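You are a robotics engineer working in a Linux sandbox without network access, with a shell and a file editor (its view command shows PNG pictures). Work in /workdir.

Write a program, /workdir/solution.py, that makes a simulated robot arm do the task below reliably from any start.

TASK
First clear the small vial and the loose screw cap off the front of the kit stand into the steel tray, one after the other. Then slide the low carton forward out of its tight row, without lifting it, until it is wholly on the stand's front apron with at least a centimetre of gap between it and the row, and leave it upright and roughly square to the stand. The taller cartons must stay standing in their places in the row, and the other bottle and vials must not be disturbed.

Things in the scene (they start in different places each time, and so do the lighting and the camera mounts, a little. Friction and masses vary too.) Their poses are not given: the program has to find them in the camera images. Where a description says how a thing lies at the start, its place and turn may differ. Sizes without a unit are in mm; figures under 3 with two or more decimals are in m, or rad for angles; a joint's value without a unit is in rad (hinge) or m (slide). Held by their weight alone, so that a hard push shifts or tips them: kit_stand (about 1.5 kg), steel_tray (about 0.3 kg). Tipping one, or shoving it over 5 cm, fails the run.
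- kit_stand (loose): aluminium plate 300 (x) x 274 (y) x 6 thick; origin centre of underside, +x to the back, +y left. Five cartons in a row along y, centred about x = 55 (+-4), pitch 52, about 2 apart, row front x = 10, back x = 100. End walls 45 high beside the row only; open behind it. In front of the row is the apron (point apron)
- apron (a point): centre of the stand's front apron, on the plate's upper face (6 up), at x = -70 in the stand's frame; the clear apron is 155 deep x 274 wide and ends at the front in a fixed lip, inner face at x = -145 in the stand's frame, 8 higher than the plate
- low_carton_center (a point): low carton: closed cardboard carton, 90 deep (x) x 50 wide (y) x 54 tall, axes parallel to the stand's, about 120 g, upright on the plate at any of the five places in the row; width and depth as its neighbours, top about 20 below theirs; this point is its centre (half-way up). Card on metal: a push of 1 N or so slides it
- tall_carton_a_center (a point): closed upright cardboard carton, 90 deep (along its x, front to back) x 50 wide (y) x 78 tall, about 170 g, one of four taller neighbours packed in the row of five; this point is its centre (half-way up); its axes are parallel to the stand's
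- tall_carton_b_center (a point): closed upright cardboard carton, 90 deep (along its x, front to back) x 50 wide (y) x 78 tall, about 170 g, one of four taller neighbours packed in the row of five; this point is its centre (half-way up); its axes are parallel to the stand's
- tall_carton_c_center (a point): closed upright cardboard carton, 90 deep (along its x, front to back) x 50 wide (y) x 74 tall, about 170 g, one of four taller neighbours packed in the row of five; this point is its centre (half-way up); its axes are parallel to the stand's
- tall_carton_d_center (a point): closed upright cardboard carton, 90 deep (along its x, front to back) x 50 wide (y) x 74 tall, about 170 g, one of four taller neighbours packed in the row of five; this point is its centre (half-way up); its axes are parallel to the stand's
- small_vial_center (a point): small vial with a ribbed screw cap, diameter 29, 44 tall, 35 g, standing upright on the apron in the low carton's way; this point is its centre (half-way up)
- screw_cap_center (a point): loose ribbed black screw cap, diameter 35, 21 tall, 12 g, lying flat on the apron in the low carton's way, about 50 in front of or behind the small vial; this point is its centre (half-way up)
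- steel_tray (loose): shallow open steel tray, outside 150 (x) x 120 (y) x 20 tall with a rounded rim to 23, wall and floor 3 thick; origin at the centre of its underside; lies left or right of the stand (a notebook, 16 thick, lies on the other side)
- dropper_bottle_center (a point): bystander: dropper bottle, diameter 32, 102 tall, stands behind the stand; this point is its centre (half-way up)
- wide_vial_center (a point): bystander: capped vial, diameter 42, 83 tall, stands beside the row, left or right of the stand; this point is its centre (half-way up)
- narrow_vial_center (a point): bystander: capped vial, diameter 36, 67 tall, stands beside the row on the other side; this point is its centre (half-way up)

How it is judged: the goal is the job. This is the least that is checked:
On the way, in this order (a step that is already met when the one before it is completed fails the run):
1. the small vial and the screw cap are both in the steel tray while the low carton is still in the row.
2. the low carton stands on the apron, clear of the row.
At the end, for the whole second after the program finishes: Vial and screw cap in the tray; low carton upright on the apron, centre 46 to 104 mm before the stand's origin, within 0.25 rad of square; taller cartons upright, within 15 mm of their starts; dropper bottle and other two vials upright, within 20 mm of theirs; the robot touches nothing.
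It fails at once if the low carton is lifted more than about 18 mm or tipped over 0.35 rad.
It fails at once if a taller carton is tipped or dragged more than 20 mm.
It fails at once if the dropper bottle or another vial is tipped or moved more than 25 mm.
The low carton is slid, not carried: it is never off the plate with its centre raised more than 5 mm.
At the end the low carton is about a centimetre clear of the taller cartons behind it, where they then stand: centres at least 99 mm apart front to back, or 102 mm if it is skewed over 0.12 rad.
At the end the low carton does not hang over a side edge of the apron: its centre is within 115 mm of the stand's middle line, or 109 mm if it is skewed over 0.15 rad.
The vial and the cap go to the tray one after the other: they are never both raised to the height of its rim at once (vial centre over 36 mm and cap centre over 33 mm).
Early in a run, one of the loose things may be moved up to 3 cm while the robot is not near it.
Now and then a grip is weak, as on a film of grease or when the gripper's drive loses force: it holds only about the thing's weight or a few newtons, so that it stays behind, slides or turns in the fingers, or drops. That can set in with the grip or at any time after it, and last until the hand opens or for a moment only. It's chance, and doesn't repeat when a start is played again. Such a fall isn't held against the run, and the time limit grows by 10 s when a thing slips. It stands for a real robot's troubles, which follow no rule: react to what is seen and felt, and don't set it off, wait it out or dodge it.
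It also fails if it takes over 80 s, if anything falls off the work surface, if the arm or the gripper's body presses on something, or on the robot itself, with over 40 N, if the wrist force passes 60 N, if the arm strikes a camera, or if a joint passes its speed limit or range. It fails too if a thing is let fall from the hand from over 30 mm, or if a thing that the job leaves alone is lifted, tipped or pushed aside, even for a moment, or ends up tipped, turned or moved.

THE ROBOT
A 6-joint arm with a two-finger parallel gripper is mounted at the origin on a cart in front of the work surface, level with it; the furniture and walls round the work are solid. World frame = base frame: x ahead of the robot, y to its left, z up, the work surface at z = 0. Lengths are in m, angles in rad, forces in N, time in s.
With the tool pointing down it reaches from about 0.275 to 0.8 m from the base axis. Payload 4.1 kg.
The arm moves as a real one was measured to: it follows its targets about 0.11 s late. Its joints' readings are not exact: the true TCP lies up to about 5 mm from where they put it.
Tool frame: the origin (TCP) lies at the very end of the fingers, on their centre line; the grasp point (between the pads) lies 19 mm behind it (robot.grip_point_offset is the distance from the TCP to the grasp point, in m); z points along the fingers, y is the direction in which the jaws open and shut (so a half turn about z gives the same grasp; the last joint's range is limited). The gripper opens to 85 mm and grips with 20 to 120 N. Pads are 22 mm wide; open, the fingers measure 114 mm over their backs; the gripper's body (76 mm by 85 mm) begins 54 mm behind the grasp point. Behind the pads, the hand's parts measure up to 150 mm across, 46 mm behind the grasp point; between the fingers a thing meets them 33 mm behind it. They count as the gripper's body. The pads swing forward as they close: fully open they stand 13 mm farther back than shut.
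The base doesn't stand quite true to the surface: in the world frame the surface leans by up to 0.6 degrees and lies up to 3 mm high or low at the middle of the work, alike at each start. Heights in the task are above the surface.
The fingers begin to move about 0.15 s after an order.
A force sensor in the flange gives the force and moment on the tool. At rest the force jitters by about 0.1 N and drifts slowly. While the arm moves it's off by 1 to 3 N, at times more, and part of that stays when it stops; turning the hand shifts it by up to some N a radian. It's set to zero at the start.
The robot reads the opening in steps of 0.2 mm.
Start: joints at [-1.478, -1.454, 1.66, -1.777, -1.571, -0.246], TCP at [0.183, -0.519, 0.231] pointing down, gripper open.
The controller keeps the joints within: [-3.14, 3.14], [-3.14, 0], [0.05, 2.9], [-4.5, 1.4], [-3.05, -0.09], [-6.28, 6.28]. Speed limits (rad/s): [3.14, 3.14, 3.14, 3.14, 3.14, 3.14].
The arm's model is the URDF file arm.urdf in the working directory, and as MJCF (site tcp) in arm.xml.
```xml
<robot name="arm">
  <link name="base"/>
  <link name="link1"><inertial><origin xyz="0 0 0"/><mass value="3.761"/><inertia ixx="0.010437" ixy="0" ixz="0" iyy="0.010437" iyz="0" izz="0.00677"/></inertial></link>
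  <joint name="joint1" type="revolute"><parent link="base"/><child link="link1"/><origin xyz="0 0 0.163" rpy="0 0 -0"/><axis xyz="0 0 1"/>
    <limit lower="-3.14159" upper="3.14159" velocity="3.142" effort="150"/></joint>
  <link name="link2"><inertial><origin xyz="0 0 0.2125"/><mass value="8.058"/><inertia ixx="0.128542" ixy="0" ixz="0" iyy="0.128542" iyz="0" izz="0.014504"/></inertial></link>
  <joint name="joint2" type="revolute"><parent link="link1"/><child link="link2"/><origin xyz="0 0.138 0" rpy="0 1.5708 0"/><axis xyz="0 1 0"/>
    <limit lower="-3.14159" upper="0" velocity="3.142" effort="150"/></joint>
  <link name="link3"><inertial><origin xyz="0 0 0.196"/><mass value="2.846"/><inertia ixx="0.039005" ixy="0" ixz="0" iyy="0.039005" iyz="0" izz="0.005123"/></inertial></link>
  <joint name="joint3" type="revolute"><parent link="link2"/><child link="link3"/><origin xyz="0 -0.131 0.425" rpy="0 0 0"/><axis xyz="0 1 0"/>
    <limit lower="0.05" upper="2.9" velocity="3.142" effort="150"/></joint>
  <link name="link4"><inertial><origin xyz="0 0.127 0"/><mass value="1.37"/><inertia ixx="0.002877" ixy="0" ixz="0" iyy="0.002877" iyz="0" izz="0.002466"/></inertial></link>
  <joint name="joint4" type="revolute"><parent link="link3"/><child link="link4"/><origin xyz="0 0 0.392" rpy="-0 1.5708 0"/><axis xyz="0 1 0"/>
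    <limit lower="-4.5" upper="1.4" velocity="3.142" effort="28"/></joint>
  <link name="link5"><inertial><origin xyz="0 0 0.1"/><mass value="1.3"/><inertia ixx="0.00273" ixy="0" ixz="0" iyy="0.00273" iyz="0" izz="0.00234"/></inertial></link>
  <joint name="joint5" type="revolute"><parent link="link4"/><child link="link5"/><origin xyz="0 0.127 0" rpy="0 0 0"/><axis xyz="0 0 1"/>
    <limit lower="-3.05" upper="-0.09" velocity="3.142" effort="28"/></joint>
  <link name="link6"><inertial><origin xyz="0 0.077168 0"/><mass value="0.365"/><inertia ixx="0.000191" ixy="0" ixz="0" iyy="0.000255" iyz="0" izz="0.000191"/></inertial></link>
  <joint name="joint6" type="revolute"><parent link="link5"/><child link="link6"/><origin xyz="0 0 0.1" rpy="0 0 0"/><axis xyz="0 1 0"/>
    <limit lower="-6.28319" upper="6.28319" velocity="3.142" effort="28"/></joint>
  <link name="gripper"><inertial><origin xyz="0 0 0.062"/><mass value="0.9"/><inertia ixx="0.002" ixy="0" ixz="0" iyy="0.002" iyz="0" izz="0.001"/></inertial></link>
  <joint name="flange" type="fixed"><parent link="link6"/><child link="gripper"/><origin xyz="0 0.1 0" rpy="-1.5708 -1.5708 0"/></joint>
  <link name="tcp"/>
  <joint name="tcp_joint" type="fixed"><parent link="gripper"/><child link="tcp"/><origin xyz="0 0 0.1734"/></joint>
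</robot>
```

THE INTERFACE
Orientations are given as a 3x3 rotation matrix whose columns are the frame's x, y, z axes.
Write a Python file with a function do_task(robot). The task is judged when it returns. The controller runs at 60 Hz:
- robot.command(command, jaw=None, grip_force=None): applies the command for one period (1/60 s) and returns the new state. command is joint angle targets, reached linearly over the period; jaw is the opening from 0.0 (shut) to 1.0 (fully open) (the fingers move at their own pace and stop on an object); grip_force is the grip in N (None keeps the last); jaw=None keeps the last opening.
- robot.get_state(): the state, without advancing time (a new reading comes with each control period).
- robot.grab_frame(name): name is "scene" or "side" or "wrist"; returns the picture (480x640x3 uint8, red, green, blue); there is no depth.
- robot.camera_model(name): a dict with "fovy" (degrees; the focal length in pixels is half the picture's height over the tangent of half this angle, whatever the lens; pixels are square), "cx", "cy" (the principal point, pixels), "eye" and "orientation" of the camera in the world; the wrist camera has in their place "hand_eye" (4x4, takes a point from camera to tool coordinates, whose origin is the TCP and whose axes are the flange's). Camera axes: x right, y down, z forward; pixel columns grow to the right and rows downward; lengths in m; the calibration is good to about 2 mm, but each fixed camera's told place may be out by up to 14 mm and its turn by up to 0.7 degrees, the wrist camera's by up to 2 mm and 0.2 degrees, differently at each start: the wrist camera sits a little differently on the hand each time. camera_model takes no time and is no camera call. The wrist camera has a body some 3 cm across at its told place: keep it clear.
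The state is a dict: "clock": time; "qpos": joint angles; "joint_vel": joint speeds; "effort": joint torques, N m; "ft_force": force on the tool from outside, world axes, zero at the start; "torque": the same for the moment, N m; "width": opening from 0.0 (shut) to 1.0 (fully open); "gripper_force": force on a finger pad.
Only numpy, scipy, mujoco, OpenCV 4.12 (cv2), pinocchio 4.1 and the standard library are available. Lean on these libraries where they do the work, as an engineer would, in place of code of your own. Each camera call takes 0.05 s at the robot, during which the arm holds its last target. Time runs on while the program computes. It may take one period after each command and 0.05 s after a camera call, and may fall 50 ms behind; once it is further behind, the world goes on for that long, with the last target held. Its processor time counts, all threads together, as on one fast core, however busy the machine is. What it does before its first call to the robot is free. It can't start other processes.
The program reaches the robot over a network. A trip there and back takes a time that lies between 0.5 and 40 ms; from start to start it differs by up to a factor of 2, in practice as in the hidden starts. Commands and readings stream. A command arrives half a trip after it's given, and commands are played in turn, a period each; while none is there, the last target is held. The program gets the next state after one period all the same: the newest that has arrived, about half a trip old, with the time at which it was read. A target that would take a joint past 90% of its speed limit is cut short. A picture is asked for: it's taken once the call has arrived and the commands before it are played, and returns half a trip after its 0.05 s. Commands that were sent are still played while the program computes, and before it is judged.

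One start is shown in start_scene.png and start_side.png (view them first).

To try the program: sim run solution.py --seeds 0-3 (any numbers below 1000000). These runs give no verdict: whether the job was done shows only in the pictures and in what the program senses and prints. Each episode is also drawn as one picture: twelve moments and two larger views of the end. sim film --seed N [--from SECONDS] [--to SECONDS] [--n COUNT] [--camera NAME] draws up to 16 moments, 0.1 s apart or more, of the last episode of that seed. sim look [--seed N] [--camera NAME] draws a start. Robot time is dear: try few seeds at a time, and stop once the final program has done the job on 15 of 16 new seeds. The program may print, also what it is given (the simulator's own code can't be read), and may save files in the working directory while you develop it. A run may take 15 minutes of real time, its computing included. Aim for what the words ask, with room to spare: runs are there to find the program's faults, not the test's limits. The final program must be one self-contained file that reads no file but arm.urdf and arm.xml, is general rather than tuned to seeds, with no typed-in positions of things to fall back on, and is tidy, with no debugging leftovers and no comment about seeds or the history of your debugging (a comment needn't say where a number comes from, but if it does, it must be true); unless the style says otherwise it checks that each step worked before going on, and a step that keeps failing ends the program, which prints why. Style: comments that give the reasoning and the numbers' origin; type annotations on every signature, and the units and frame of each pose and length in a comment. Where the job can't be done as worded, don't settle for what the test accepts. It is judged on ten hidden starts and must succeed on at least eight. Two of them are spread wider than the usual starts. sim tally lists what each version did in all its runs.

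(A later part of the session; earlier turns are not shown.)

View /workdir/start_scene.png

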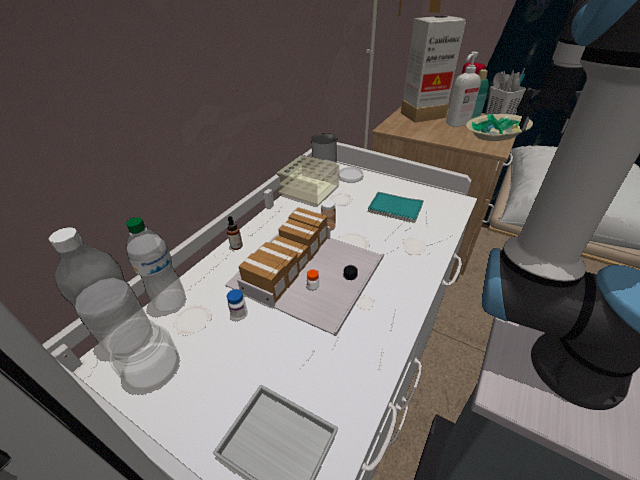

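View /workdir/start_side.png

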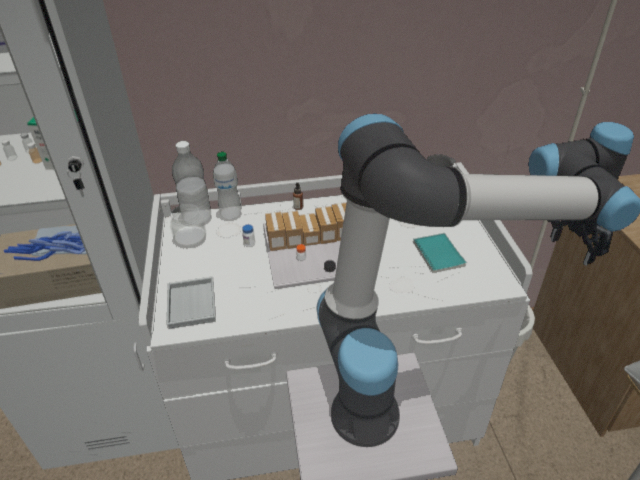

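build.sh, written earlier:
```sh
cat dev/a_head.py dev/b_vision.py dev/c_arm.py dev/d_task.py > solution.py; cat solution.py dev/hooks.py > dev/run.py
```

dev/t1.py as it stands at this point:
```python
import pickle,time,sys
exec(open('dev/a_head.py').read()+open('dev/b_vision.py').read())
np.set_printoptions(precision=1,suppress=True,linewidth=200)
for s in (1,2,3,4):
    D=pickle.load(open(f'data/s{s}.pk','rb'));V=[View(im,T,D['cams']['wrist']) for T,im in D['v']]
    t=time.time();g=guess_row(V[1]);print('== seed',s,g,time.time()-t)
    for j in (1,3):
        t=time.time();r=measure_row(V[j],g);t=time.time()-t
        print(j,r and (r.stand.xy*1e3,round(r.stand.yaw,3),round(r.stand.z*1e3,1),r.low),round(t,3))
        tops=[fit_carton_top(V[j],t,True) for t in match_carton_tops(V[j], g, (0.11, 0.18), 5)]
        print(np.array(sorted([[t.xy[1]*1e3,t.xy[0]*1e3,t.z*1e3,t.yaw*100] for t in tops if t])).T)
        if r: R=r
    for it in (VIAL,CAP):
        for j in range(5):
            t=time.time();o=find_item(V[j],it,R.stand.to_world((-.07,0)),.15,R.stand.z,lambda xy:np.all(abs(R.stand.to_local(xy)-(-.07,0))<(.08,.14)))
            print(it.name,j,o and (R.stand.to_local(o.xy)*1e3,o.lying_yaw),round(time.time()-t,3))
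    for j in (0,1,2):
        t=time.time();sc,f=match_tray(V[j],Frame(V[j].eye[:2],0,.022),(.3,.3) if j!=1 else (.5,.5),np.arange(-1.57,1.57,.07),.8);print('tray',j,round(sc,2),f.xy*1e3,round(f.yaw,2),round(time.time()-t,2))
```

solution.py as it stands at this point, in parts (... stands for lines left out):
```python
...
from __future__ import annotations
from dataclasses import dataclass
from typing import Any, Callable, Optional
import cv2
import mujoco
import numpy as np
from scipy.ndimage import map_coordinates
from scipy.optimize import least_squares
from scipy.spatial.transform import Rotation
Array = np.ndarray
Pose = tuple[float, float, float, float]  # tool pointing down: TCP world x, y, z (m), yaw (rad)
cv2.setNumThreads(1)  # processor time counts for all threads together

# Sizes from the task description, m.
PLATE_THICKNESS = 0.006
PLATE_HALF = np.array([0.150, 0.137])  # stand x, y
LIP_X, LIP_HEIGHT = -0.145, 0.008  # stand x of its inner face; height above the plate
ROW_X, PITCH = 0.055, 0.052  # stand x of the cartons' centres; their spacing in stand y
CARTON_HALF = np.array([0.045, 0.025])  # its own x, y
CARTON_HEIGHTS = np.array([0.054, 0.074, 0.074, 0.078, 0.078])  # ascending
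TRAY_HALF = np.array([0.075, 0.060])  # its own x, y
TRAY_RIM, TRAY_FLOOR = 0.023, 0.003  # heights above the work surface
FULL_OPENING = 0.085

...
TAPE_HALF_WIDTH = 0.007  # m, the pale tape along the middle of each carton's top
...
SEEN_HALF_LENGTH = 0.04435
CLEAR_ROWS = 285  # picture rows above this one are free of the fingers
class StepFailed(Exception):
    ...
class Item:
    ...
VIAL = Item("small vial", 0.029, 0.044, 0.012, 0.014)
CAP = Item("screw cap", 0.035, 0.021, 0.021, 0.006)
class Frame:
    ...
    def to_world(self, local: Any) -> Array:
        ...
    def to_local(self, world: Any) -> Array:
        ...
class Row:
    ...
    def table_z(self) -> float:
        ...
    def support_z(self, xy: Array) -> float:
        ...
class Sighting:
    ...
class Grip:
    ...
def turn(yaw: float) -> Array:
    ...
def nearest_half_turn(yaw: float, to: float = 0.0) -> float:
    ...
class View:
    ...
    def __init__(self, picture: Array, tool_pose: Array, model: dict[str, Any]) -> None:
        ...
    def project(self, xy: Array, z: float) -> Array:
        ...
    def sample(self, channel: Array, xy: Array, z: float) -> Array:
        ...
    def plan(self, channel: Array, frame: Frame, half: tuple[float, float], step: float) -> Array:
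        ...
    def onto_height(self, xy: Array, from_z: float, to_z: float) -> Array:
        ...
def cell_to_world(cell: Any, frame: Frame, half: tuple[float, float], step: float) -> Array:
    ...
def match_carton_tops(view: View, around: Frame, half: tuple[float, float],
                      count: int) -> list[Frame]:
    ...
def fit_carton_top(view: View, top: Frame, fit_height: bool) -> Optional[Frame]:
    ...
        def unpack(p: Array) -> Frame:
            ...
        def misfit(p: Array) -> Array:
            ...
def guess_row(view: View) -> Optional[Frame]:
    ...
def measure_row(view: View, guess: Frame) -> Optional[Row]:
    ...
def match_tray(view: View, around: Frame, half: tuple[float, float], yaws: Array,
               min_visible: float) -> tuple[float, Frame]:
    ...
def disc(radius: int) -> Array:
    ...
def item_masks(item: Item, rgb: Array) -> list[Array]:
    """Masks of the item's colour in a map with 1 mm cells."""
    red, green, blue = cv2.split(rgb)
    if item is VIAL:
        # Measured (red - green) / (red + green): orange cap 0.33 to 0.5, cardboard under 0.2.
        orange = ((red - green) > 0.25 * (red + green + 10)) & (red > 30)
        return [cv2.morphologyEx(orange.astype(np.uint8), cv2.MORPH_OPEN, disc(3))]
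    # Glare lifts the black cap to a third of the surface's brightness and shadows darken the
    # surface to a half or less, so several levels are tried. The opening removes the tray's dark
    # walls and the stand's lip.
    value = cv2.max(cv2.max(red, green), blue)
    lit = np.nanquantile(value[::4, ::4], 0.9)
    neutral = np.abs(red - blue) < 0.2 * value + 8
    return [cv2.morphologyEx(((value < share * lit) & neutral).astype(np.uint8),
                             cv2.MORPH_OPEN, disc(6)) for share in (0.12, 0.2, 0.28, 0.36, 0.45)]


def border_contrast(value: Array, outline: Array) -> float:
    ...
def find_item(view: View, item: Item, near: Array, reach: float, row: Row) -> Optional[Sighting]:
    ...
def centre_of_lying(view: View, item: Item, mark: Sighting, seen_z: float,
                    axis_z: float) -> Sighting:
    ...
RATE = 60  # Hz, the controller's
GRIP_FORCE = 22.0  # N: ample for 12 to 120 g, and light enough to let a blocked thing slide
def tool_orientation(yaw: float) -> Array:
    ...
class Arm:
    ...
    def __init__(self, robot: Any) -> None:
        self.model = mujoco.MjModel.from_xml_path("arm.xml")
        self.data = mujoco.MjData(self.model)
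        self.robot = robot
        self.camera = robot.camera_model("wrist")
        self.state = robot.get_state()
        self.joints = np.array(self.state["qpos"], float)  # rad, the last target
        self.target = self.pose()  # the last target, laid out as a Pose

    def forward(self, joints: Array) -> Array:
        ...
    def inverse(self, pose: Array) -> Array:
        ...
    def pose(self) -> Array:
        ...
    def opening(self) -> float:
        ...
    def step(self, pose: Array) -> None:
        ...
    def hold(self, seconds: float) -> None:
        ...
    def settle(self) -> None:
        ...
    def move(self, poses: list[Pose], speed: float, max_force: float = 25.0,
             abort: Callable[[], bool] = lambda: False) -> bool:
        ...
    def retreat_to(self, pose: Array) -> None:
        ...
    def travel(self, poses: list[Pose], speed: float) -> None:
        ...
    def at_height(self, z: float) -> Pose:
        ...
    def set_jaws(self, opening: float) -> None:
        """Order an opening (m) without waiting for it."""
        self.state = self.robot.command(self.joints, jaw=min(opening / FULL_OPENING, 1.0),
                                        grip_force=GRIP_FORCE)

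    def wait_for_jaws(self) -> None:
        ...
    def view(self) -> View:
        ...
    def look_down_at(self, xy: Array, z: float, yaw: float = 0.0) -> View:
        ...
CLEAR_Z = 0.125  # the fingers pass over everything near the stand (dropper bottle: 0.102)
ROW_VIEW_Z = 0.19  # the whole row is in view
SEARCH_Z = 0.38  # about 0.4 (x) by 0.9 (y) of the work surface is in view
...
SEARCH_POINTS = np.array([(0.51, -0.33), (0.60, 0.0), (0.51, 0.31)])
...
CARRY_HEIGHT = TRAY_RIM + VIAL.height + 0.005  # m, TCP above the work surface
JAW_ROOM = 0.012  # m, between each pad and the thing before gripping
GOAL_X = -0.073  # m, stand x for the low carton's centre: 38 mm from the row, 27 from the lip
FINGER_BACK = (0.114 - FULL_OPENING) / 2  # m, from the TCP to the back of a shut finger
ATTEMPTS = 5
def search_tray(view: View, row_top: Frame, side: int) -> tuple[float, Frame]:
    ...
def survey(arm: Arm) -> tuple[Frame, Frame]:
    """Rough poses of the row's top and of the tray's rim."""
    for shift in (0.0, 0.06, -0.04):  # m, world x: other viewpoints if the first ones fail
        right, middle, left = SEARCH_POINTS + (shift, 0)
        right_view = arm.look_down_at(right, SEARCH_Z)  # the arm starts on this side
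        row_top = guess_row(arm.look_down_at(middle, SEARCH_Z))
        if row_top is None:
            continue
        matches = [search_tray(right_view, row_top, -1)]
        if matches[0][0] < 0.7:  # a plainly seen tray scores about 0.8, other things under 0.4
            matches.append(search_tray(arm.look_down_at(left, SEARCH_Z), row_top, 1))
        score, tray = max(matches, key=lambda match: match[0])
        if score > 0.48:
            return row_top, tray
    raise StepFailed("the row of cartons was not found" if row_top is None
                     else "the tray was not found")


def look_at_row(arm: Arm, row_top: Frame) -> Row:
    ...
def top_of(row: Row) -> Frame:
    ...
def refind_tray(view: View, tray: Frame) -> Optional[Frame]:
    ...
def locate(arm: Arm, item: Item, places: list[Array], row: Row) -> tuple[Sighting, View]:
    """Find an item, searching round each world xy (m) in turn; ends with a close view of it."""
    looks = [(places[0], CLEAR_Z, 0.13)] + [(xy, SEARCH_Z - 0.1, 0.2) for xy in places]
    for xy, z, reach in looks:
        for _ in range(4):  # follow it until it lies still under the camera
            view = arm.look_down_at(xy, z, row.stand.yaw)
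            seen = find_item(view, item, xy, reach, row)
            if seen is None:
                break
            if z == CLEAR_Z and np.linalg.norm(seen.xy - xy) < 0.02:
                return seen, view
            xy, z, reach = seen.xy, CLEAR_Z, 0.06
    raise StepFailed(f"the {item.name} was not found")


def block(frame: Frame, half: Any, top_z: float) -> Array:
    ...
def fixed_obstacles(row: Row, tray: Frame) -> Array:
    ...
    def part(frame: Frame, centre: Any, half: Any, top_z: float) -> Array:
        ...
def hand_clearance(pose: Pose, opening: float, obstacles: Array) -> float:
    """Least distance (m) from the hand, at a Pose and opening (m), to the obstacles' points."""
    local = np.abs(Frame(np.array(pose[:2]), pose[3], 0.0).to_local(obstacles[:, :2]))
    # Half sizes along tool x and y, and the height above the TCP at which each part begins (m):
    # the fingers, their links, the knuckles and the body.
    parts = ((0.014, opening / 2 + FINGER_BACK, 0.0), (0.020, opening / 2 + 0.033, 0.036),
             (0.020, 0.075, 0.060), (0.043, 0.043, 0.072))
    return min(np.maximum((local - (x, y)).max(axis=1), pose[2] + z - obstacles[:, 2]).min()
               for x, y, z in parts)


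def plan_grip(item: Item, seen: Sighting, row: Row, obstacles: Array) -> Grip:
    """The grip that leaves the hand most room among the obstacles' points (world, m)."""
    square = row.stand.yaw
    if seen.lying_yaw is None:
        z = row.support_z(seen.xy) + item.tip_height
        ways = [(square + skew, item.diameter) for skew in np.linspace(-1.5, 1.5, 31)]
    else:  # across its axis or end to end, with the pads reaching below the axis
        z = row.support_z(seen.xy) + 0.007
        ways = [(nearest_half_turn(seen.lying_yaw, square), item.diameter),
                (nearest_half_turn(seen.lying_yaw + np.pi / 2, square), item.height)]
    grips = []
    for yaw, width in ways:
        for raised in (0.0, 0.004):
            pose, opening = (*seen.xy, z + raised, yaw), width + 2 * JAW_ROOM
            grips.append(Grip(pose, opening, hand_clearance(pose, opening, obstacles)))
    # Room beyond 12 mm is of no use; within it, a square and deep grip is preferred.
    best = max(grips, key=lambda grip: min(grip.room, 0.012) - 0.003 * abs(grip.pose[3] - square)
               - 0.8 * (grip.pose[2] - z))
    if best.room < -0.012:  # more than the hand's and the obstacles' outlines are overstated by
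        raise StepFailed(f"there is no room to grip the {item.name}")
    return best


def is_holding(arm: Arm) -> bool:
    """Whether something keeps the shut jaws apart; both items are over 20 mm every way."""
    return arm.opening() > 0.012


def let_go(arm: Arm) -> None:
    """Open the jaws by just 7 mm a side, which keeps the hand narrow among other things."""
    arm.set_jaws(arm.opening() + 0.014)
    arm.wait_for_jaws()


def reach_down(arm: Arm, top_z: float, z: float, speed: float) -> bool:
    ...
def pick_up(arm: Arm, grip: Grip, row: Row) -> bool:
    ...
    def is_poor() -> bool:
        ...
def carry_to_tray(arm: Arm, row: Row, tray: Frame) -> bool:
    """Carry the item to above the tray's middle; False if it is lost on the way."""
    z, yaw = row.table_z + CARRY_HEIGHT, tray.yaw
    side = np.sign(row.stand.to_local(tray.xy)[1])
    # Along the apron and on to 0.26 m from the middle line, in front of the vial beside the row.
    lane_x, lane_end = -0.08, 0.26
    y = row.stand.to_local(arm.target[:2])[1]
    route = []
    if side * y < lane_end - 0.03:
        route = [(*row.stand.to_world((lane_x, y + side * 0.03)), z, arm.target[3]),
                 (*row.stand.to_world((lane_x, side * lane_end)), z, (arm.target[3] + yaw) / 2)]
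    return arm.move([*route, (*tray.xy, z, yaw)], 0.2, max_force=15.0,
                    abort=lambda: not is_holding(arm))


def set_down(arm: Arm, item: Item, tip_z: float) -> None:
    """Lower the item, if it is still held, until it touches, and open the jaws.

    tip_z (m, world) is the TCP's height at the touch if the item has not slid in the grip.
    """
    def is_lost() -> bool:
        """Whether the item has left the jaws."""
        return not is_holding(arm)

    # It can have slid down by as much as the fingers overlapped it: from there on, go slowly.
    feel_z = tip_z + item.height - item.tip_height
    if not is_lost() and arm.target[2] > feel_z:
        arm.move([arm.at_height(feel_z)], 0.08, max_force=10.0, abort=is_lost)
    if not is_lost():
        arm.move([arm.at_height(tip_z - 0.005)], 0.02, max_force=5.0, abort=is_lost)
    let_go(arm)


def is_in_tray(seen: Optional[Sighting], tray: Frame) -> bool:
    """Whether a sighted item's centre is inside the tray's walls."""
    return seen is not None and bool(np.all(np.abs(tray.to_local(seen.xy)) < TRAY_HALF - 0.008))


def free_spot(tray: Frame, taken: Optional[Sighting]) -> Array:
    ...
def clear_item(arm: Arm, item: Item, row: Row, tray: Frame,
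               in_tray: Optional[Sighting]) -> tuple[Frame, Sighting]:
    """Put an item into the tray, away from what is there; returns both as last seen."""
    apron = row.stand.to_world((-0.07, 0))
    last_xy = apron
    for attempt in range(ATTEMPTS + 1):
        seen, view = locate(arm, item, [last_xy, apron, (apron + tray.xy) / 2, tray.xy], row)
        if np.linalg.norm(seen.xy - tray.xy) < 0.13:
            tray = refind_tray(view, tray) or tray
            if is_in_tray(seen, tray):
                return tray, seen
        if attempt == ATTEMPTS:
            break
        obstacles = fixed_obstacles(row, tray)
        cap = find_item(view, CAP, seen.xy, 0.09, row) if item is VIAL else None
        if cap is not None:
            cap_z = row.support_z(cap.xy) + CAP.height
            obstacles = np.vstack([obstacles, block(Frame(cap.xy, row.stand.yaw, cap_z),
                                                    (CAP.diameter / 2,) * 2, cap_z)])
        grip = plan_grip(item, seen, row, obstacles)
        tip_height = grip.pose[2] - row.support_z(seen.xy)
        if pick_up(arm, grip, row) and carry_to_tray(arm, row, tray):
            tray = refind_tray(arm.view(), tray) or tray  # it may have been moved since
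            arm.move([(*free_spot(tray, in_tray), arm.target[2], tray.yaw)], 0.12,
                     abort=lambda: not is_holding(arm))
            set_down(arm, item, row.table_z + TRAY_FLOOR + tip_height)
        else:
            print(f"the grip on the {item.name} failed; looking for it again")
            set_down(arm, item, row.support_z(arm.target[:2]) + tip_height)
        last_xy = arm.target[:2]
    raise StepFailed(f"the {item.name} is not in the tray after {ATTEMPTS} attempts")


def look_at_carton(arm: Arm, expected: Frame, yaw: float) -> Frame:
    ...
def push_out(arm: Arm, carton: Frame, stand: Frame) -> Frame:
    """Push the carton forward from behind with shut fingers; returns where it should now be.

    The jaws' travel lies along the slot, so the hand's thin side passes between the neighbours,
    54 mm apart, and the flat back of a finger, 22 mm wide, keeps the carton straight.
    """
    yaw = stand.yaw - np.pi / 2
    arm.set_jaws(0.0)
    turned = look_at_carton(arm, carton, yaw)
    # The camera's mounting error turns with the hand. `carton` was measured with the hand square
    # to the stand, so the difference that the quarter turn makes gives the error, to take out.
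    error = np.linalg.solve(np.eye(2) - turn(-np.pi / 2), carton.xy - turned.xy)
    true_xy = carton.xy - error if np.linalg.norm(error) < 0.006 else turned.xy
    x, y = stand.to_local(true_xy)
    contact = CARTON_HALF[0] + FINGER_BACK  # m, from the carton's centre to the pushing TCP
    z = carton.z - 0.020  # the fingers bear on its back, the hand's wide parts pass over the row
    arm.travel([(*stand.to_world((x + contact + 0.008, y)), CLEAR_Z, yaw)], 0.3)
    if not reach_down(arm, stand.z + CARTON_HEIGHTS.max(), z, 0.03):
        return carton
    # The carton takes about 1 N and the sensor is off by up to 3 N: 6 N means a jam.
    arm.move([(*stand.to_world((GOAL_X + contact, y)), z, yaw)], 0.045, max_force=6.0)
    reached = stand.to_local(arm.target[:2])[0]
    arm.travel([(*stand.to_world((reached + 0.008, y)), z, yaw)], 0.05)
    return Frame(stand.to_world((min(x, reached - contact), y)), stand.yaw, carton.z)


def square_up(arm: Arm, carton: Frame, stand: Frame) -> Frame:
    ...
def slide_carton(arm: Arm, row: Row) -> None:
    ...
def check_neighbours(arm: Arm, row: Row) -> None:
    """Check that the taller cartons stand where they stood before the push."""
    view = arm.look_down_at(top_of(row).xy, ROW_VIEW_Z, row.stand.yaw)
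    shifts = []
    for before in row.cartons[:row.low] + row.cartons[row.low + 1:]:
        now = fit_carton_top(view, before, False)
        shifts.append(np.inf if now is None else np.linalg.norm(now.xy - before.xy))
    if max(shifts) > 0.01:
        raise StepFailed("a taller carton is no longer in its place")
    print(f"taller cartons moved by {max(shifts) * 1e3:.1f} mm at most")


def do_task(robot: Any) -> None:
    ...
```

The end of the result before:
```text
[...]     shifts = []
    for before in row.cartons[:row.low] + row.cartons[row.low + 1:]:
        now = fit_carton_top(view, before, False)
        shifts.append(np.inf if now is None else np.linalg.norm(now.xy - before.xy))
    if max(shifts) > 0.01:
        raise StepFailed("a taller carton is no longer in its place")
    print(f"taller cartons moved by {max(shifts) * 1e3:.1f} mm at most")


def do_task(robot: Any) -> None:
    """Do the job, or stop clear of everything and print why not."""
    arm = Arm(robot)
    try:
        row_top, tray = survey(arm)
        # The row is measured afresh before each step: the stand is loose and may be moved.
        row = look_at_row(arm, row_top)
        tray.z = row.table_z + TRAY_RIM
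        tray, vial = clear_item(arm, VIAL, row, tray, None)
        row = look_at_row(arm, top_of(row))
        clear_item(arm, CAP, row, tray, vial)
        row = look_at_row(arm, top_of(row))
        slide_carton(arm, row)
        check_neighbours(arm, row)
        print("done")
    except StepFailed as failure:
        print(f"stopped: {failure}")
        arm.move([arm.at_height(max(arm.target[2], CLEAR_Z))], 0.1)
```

```bash
cd /workdir; python3 - <<'E'
def edit(f,pairs):
    s=open(f).read()
    for a,b in pairs:
        assert a in s,a
        s=s.replace(a,b)
    open(f,'w').write(s)
edit('dev/c_arm.py',[("        self.target = self.pose()  # the last target, laid out as a Pose\n","        self.target = self.pose()  # the last target, laid out as a Pose\n        self.shut = False  # whether the jaws were last told to shut\n"),
('''without waiting for it."""
''','''without waiting for it."""
        self.shut = opening == 0
''')])
edit('dev/b_vision.py',[("orange cap 0.33 to 0.5","orange cap 0.35 to 0.5")])
edit('dev/d_task.py',[("    return arm.opening() > 0.012","    return arm.shut and arm.opening() > 0.012"),
('''    """Open the jaws by just 7 mm a side, which keeps the hand narrow among other things."""
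    arm.set_jaws(arm.opening() + 0.014)
    arm.wait_for_jaws()
''','''    """Open shut jaws by just 7 mm a side, which keeps the hand narrow among other things."""
    if arm.shut:
        arm.set_jaws(arm.opening() + 0.014)
        arm.wait_for_jaws()
'''),
('''    if not is_lost():
        arm.move([arm.at_height(tip_z - 0.005)], 0.02, max_force=5.0, abort=is_lost)
''','''    for _ in range(2):  # a touch 8 mm or more early may be sensor noise, so it is felt for twice
        if is_lost():
            break
        arm.move([arm.at_height(tip_z - 0.004)], 0.02, max_force=5.0, abort=is_lost)
        if arm.target[2] < tip_z + 0.008:
            break
        arm.move([arm.at_height(arm.target[2] + 0.002)], 0.02)
'''),
("def is_in_tray(seen: Optional[Sighting]","def is_in_tray(seen: Sighting"),("return seen is not None and bool(","return bool("),
("    looks = [(places[0]","    # (world xy, TCP height, search radius), m: a close look first, then wide ones.\n    looks = [(places[0]"),
("        for _ in range(4):  # follow it until it lies still under the camera","        for _ in range(4):  # follow it until it is within 20 mm of straight below the camera"),
("    # the fingers, their links, the knuckles and the body.","    # the fingers, their links, the knuckles and the body. The described sizes are rounded up;\n    # the links' are estimates."),
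("        for raised in (0.0, 0.004):","        for raised in (0.0, 0.004):  # m: a shallower grip lifts the hand's body over the row"),
("    if best.room < -0.012:  # more than the hand's and the obstacles' outlines are overstated by","    if best.room < -0.012:  # the outlines are generous, so a slight overlap is worth feeling out"),
("    lane_x, lane_end = -0.08, 0.26","    lane_x, lane_end = -0.08, 0.26  # m, stand x and |y|"),
("    z = carton.z - 0.020  # the fingers bear on its back, the hand's wide parts pass over the row\n","""    z = carton.z - 0.020  # the fingers bear on its back, the hand's wide parts pass over the row
    # Coming down only 8 mm behind it keeps the fingers over the plate, short of the dropper bottle.
"""),
("    true_xy = carton.xy - error if","    # Over 6 mm is more than the mounting can account for: then the newer measurement stands.\n    true_xy = carton.xy - error if"),
("    apron = row.stand.to_world((-0.07, 0))\n    last_xy = apron\n    for attempt in range(ATTEMPTS + 1):\n","    apron = row.stand.to_world((APRON_X, 0))\n    last_xy = apron\n    for attempt in range(ATTEMPTS + 1):  # each pass first checks the outcome of the one before\n"),
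("        if np.linalg.norm(seen.xy - tray.xy) < 0.13:","        if np.linalg.norm(seen.xy - tray.xy) < 0.13:  # m: near enough for the tray to be in view"),
("    if max(shifts) > 0.01:","    if max(shifts) > 0.010:  # m, of the 15 mm that the job allows"),
("            return row_top, tray\n","            return row_top, tray\n"),
])
edit('dev/a_head.py',[("ROW_X, PITCH","APRON_X = -0.070  # stand x of the apron's centre\nROW_X, PITCH")])
E
sh dev/build.sh; awk 'length>100' solution.py; python3 -m pyflakes solution.py 2>&1|head -3
cat > dev/ends.py <<'E'
import sys,glob,os,cv2,numpy as np
ims=[cv2.putText(cv2.imread(max(glob.glob(f'pics/film_*_{s}.png'),key=os.path.getmtime))[675:],s,(5,60),0,1,(0,0,255),2) for s in sys.argv[1:]]
cv2.imwrite('m.png',np.vstack(ims))
E
sim run solution.py --seeds 100-103 | grep -v drawn; python3 dev/ends.py 100 101 102 103
```

View /workdir/m.png

```text
seed 100: ran (47.32 s, 0.07 s of it while the program computed)
  peaks (forces smoothed over 0.04 s; joint_speed as a share of its limit): {'wrist_N': 14.35, 'joint_speed': 0.53}
  printed:
    low carton at stand x -73 mm, y -104 mm, skew -0.00 rad
    taller cartons moved by 0.2 mm at most
    done
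seed 101: ran (50.07 s, 0.12 s of it while the program computed)
  peaks (forces smoothed over 0.04 s; joint_speed as a share of its limit): {'wrist_N': 11.65, 'joint_speed': 0.54}
  printed:
    low carton at stand x -73 mm, y 0 mm, skew 0.00 rad
    taller cartons moved by 0.3 mm at most
    done
seed 102: ran (48.08 s, 0.07 s of it while the program computed)
  peaks (forces smoothed over 0.04 s; joint_speed as a share of its limit): {'wrist_N': 18.27, 'joint_speed': 0.6}
  printed:
    low carton at stand x -72 mm, y 103 mm, skew 0.00 rad
    taller cartons moved by 0.4 mm at most
    done
seed 103: ran (50.37 s, 0.14 s of it while the program computed)
  peaks (forces smoothed over 0.04 s; joint_speed as a share of its limit): {'wrist_N': 15.87, 'joint_speed': 0.58}
  printed:
    low carton at stand x -73 mm, y 52 mm, skew 0.00 rad
    taller cartons moved by 0.2 mm at most
    done
4 run
```

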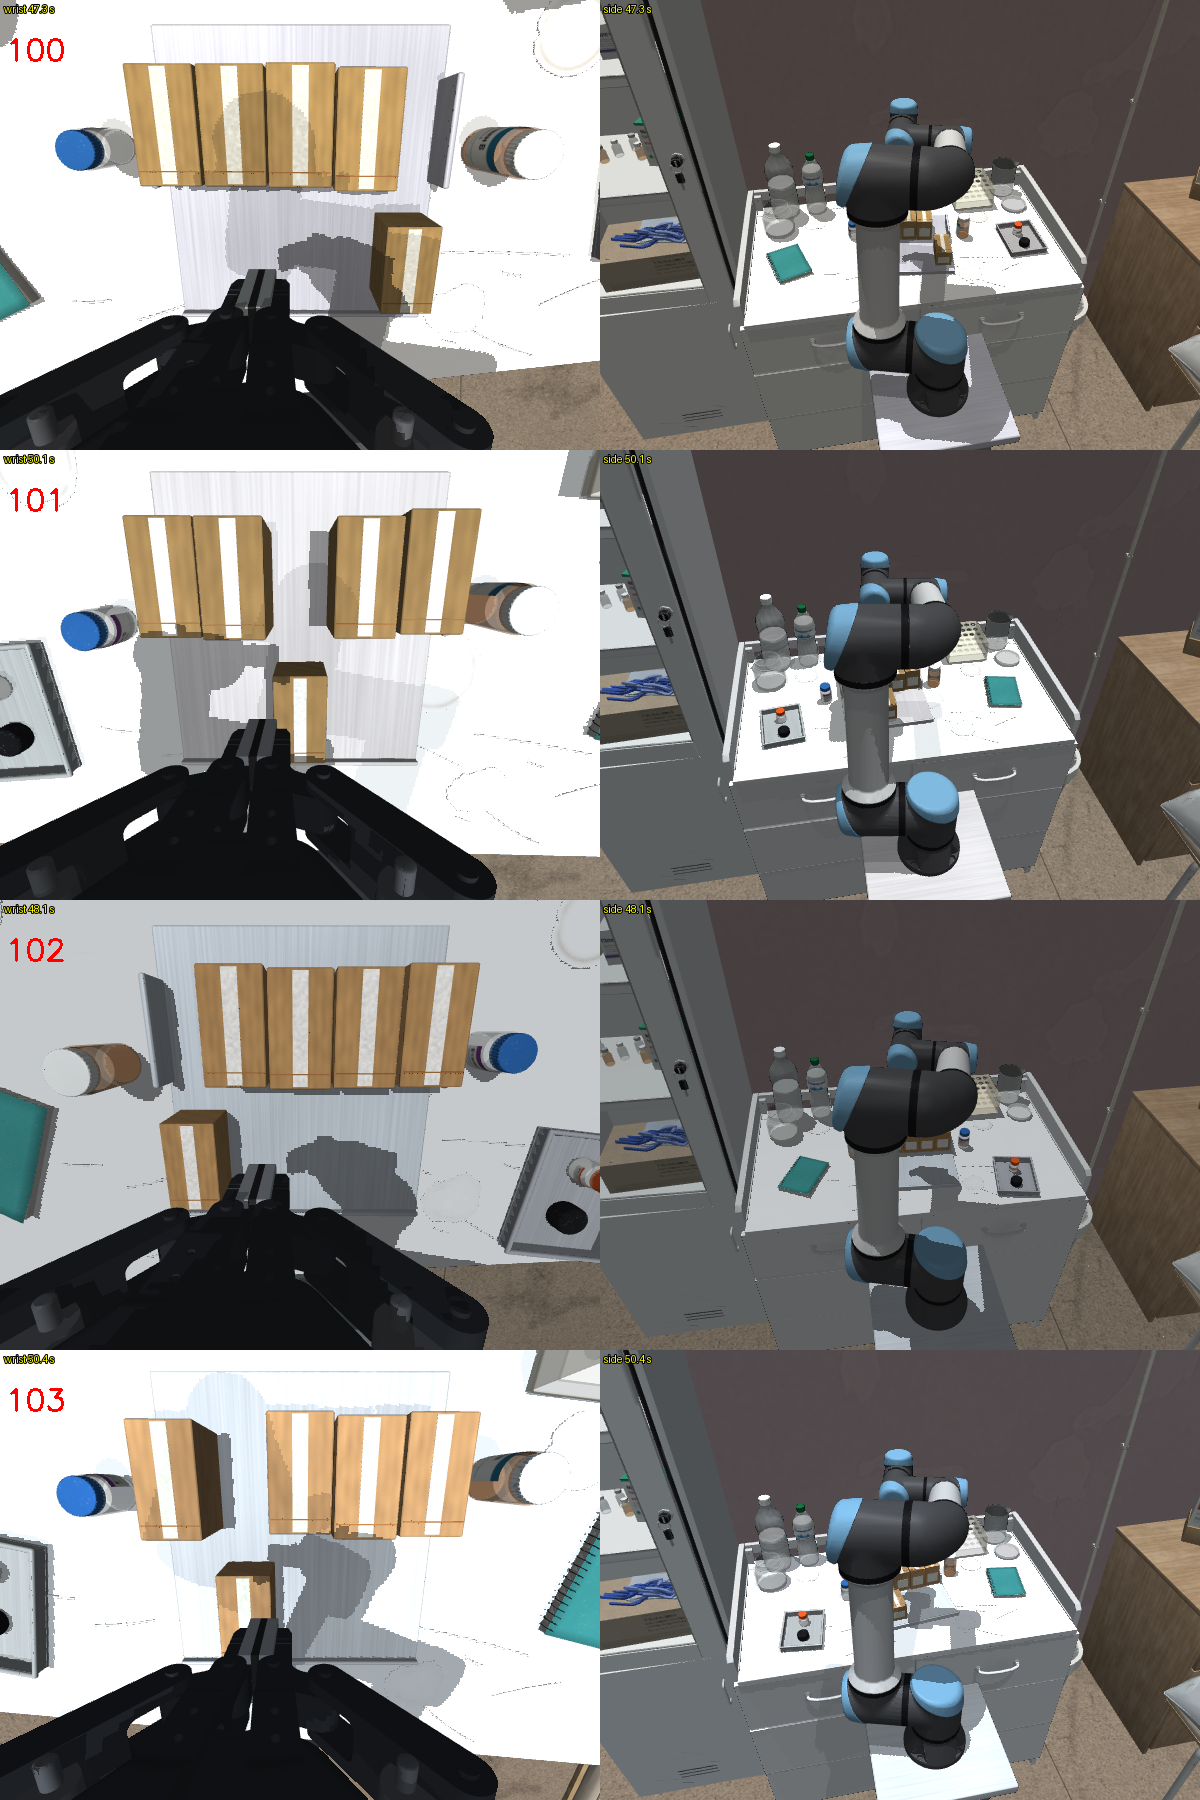

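```bash
cd /workdir; sim run solution.py --seeds 104-109 | grep -v drawn
cat > dev/ends2.py <<'E'
import sys,glob,os,cv2,numpy as np
rows=[]
for s in sys.argv[1:]:
    im=cv2.imread(max(glob.glob(f'pics/film_*_{s}.png'),key=os.path.getmtime))
    r=lambda a:cv2.resize(a,(400,300),interpolation=cv2.INTER_CUBIC)
    rows.append(cv2.putText(np.hstack([r(im[55:225,30:257]),r(im[505:675,930:1157]),r(im[675:,:600]),r(im[775:1015,720:1090])]),s,(5,30),0,1,(0,0,255),2))
cv2.imwrite('m.png',np.vstack(rows))
E
python3 dev/ends2.py 104 105 106 107 108 109
```

View /workdir/m.png

```text
seed 104: ran (48.99 s, 0.08 s of it while the program computed)
  peaks (forces smoothed over 0.04 s; joint_speed as a share of its limit): {'wrist_N': 12.77, 'joint_speed': 0.6}
  printed:
    low carton at stand x -73 mm, y 103 mm, skew 0.00 rad
    taller cartons moved by 0.4 mm at most
    done
seed 105: ran (48.42 s, 0.13 s of it while the program computed)
  peaks (forces smoothed over 0.04 s; joint_speed as a share of its limit): {'wrist_N': 13.68, 'joint_speed': 0.54}
  printed:
    low carton at stand x -72 mm, y -0 mm, skew 0.00 rad
    taller cartons moved by 0.3 mm at most
    done
seed 106: ran (49.63 s, 0.15 s of it while the program computed)
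  peaks (forces smoothed over 0.04 s; joint_speed as a share of its limit): {'wrist_N': 14.73, 'joint_speed': 0.61}
  printed:
    low carton at stand x -72 mm, y 104 mm, skew 0.00 rad
    taller cartons moved by 0.2 mm at most
    done
seed 107: ran (51.77 s, 0.13 s of it while the program computed)
  peaks (forces smoothed over 0.04 s; joint_speed as a share of its limit): {'wrist_N': 17.94, 'joint_speed': 0.58}
  printed:
    low carton at stand x -72 mm, y -104 mm, skew 0.00 rad
    taller cartons moved by 0.4 mm at most
    done
seed 108: ran (51.43 s, 0.12 s of it while the program computed)
  peaks (forces smoothed over 0.04 s; joint_speed as a share of its limit): {'wrist_N': 22.62, 'joint_speed': 0.61}
  printed:
    low carton at stand x -74 mm, y 104 mm, skew 0.00 rad
    taller cartons moved by 0.3 mm at most
    done
seed 109: ran (49.15 s, 0.06 s of it while the program computed)
  peaks (forces smoothed over 0.04 s; joint_speed as a share of its limit): {'wrist_N': 15.8, 'joint_speed': 0.6}
  printed:
    low carton at stand x -71 mm, y 104 mm, skew 0.00 rad
    taller cartons moved by 0.5 mm at most
    done
6 run
```

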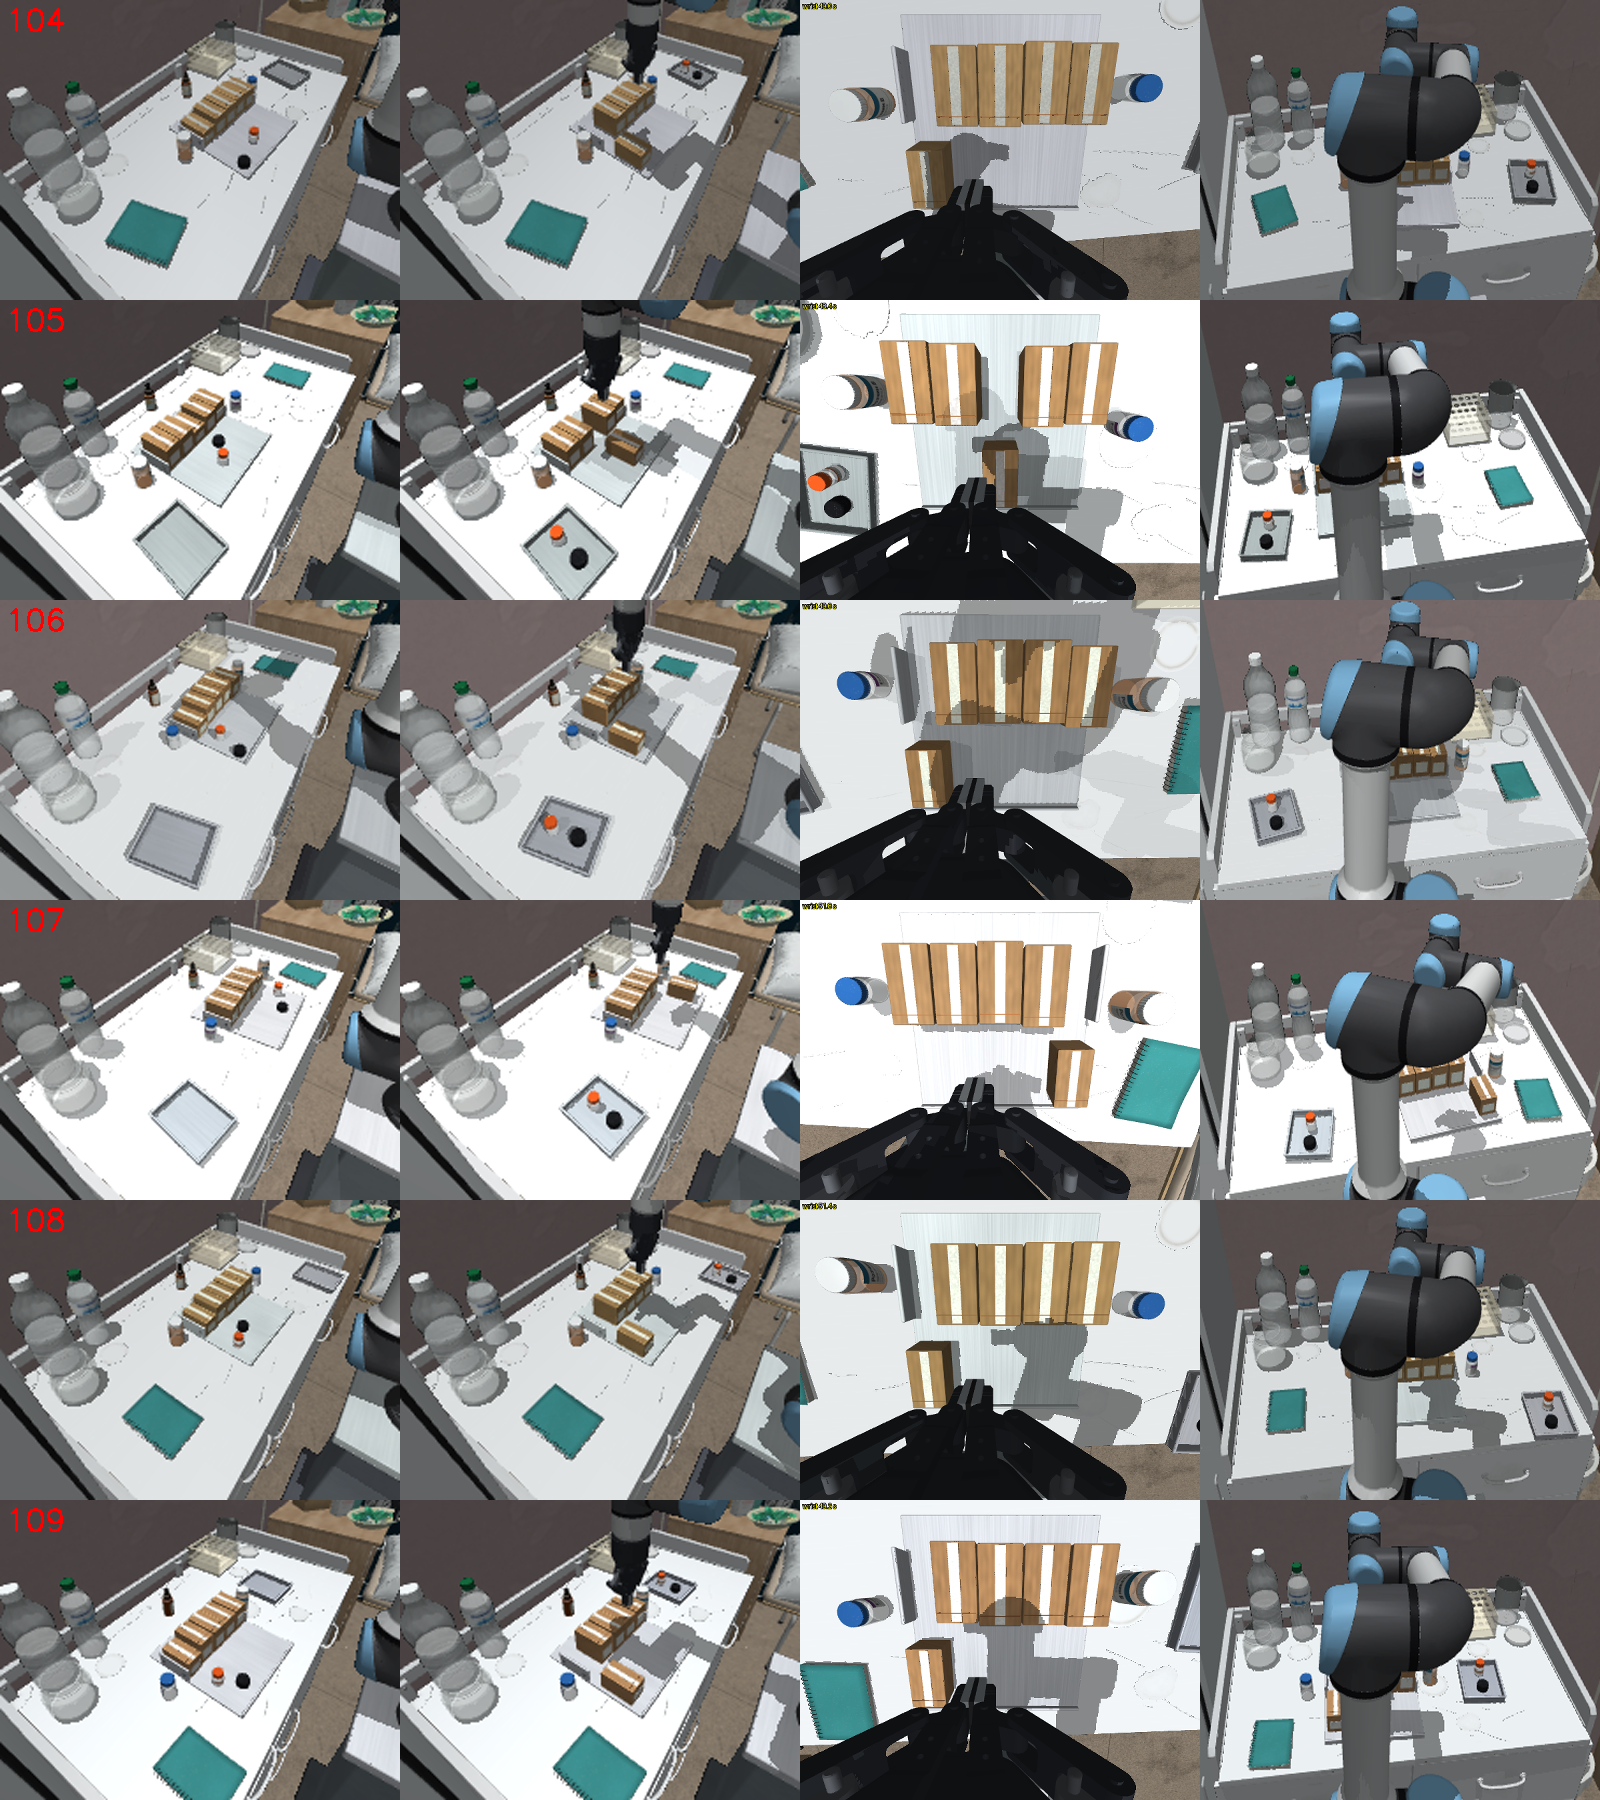

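```bash
cd /workdir; : > looks.txt; for s in $(seq 200 241); do sim look --seed $s | awk '{print $2}' >> looks.txt; done; python3 - <<'E'
import cv2,numpy as np
ims=[cv2.putText(cv2.resize(cv2.imread(f.strip())[110:480,60:530],(300,236),interpolation=cv2.INTER_AREA),str(200+i),(5,20),0,.6,(0,255,255),2) for i,f in enumerate(open('looks.txt'))]
cv2.imwrite('m.png',np.vstack([np.hstack(ims[i:i+6]) for i in range(0,42,6)]))
E
```

View /workdir/m.png

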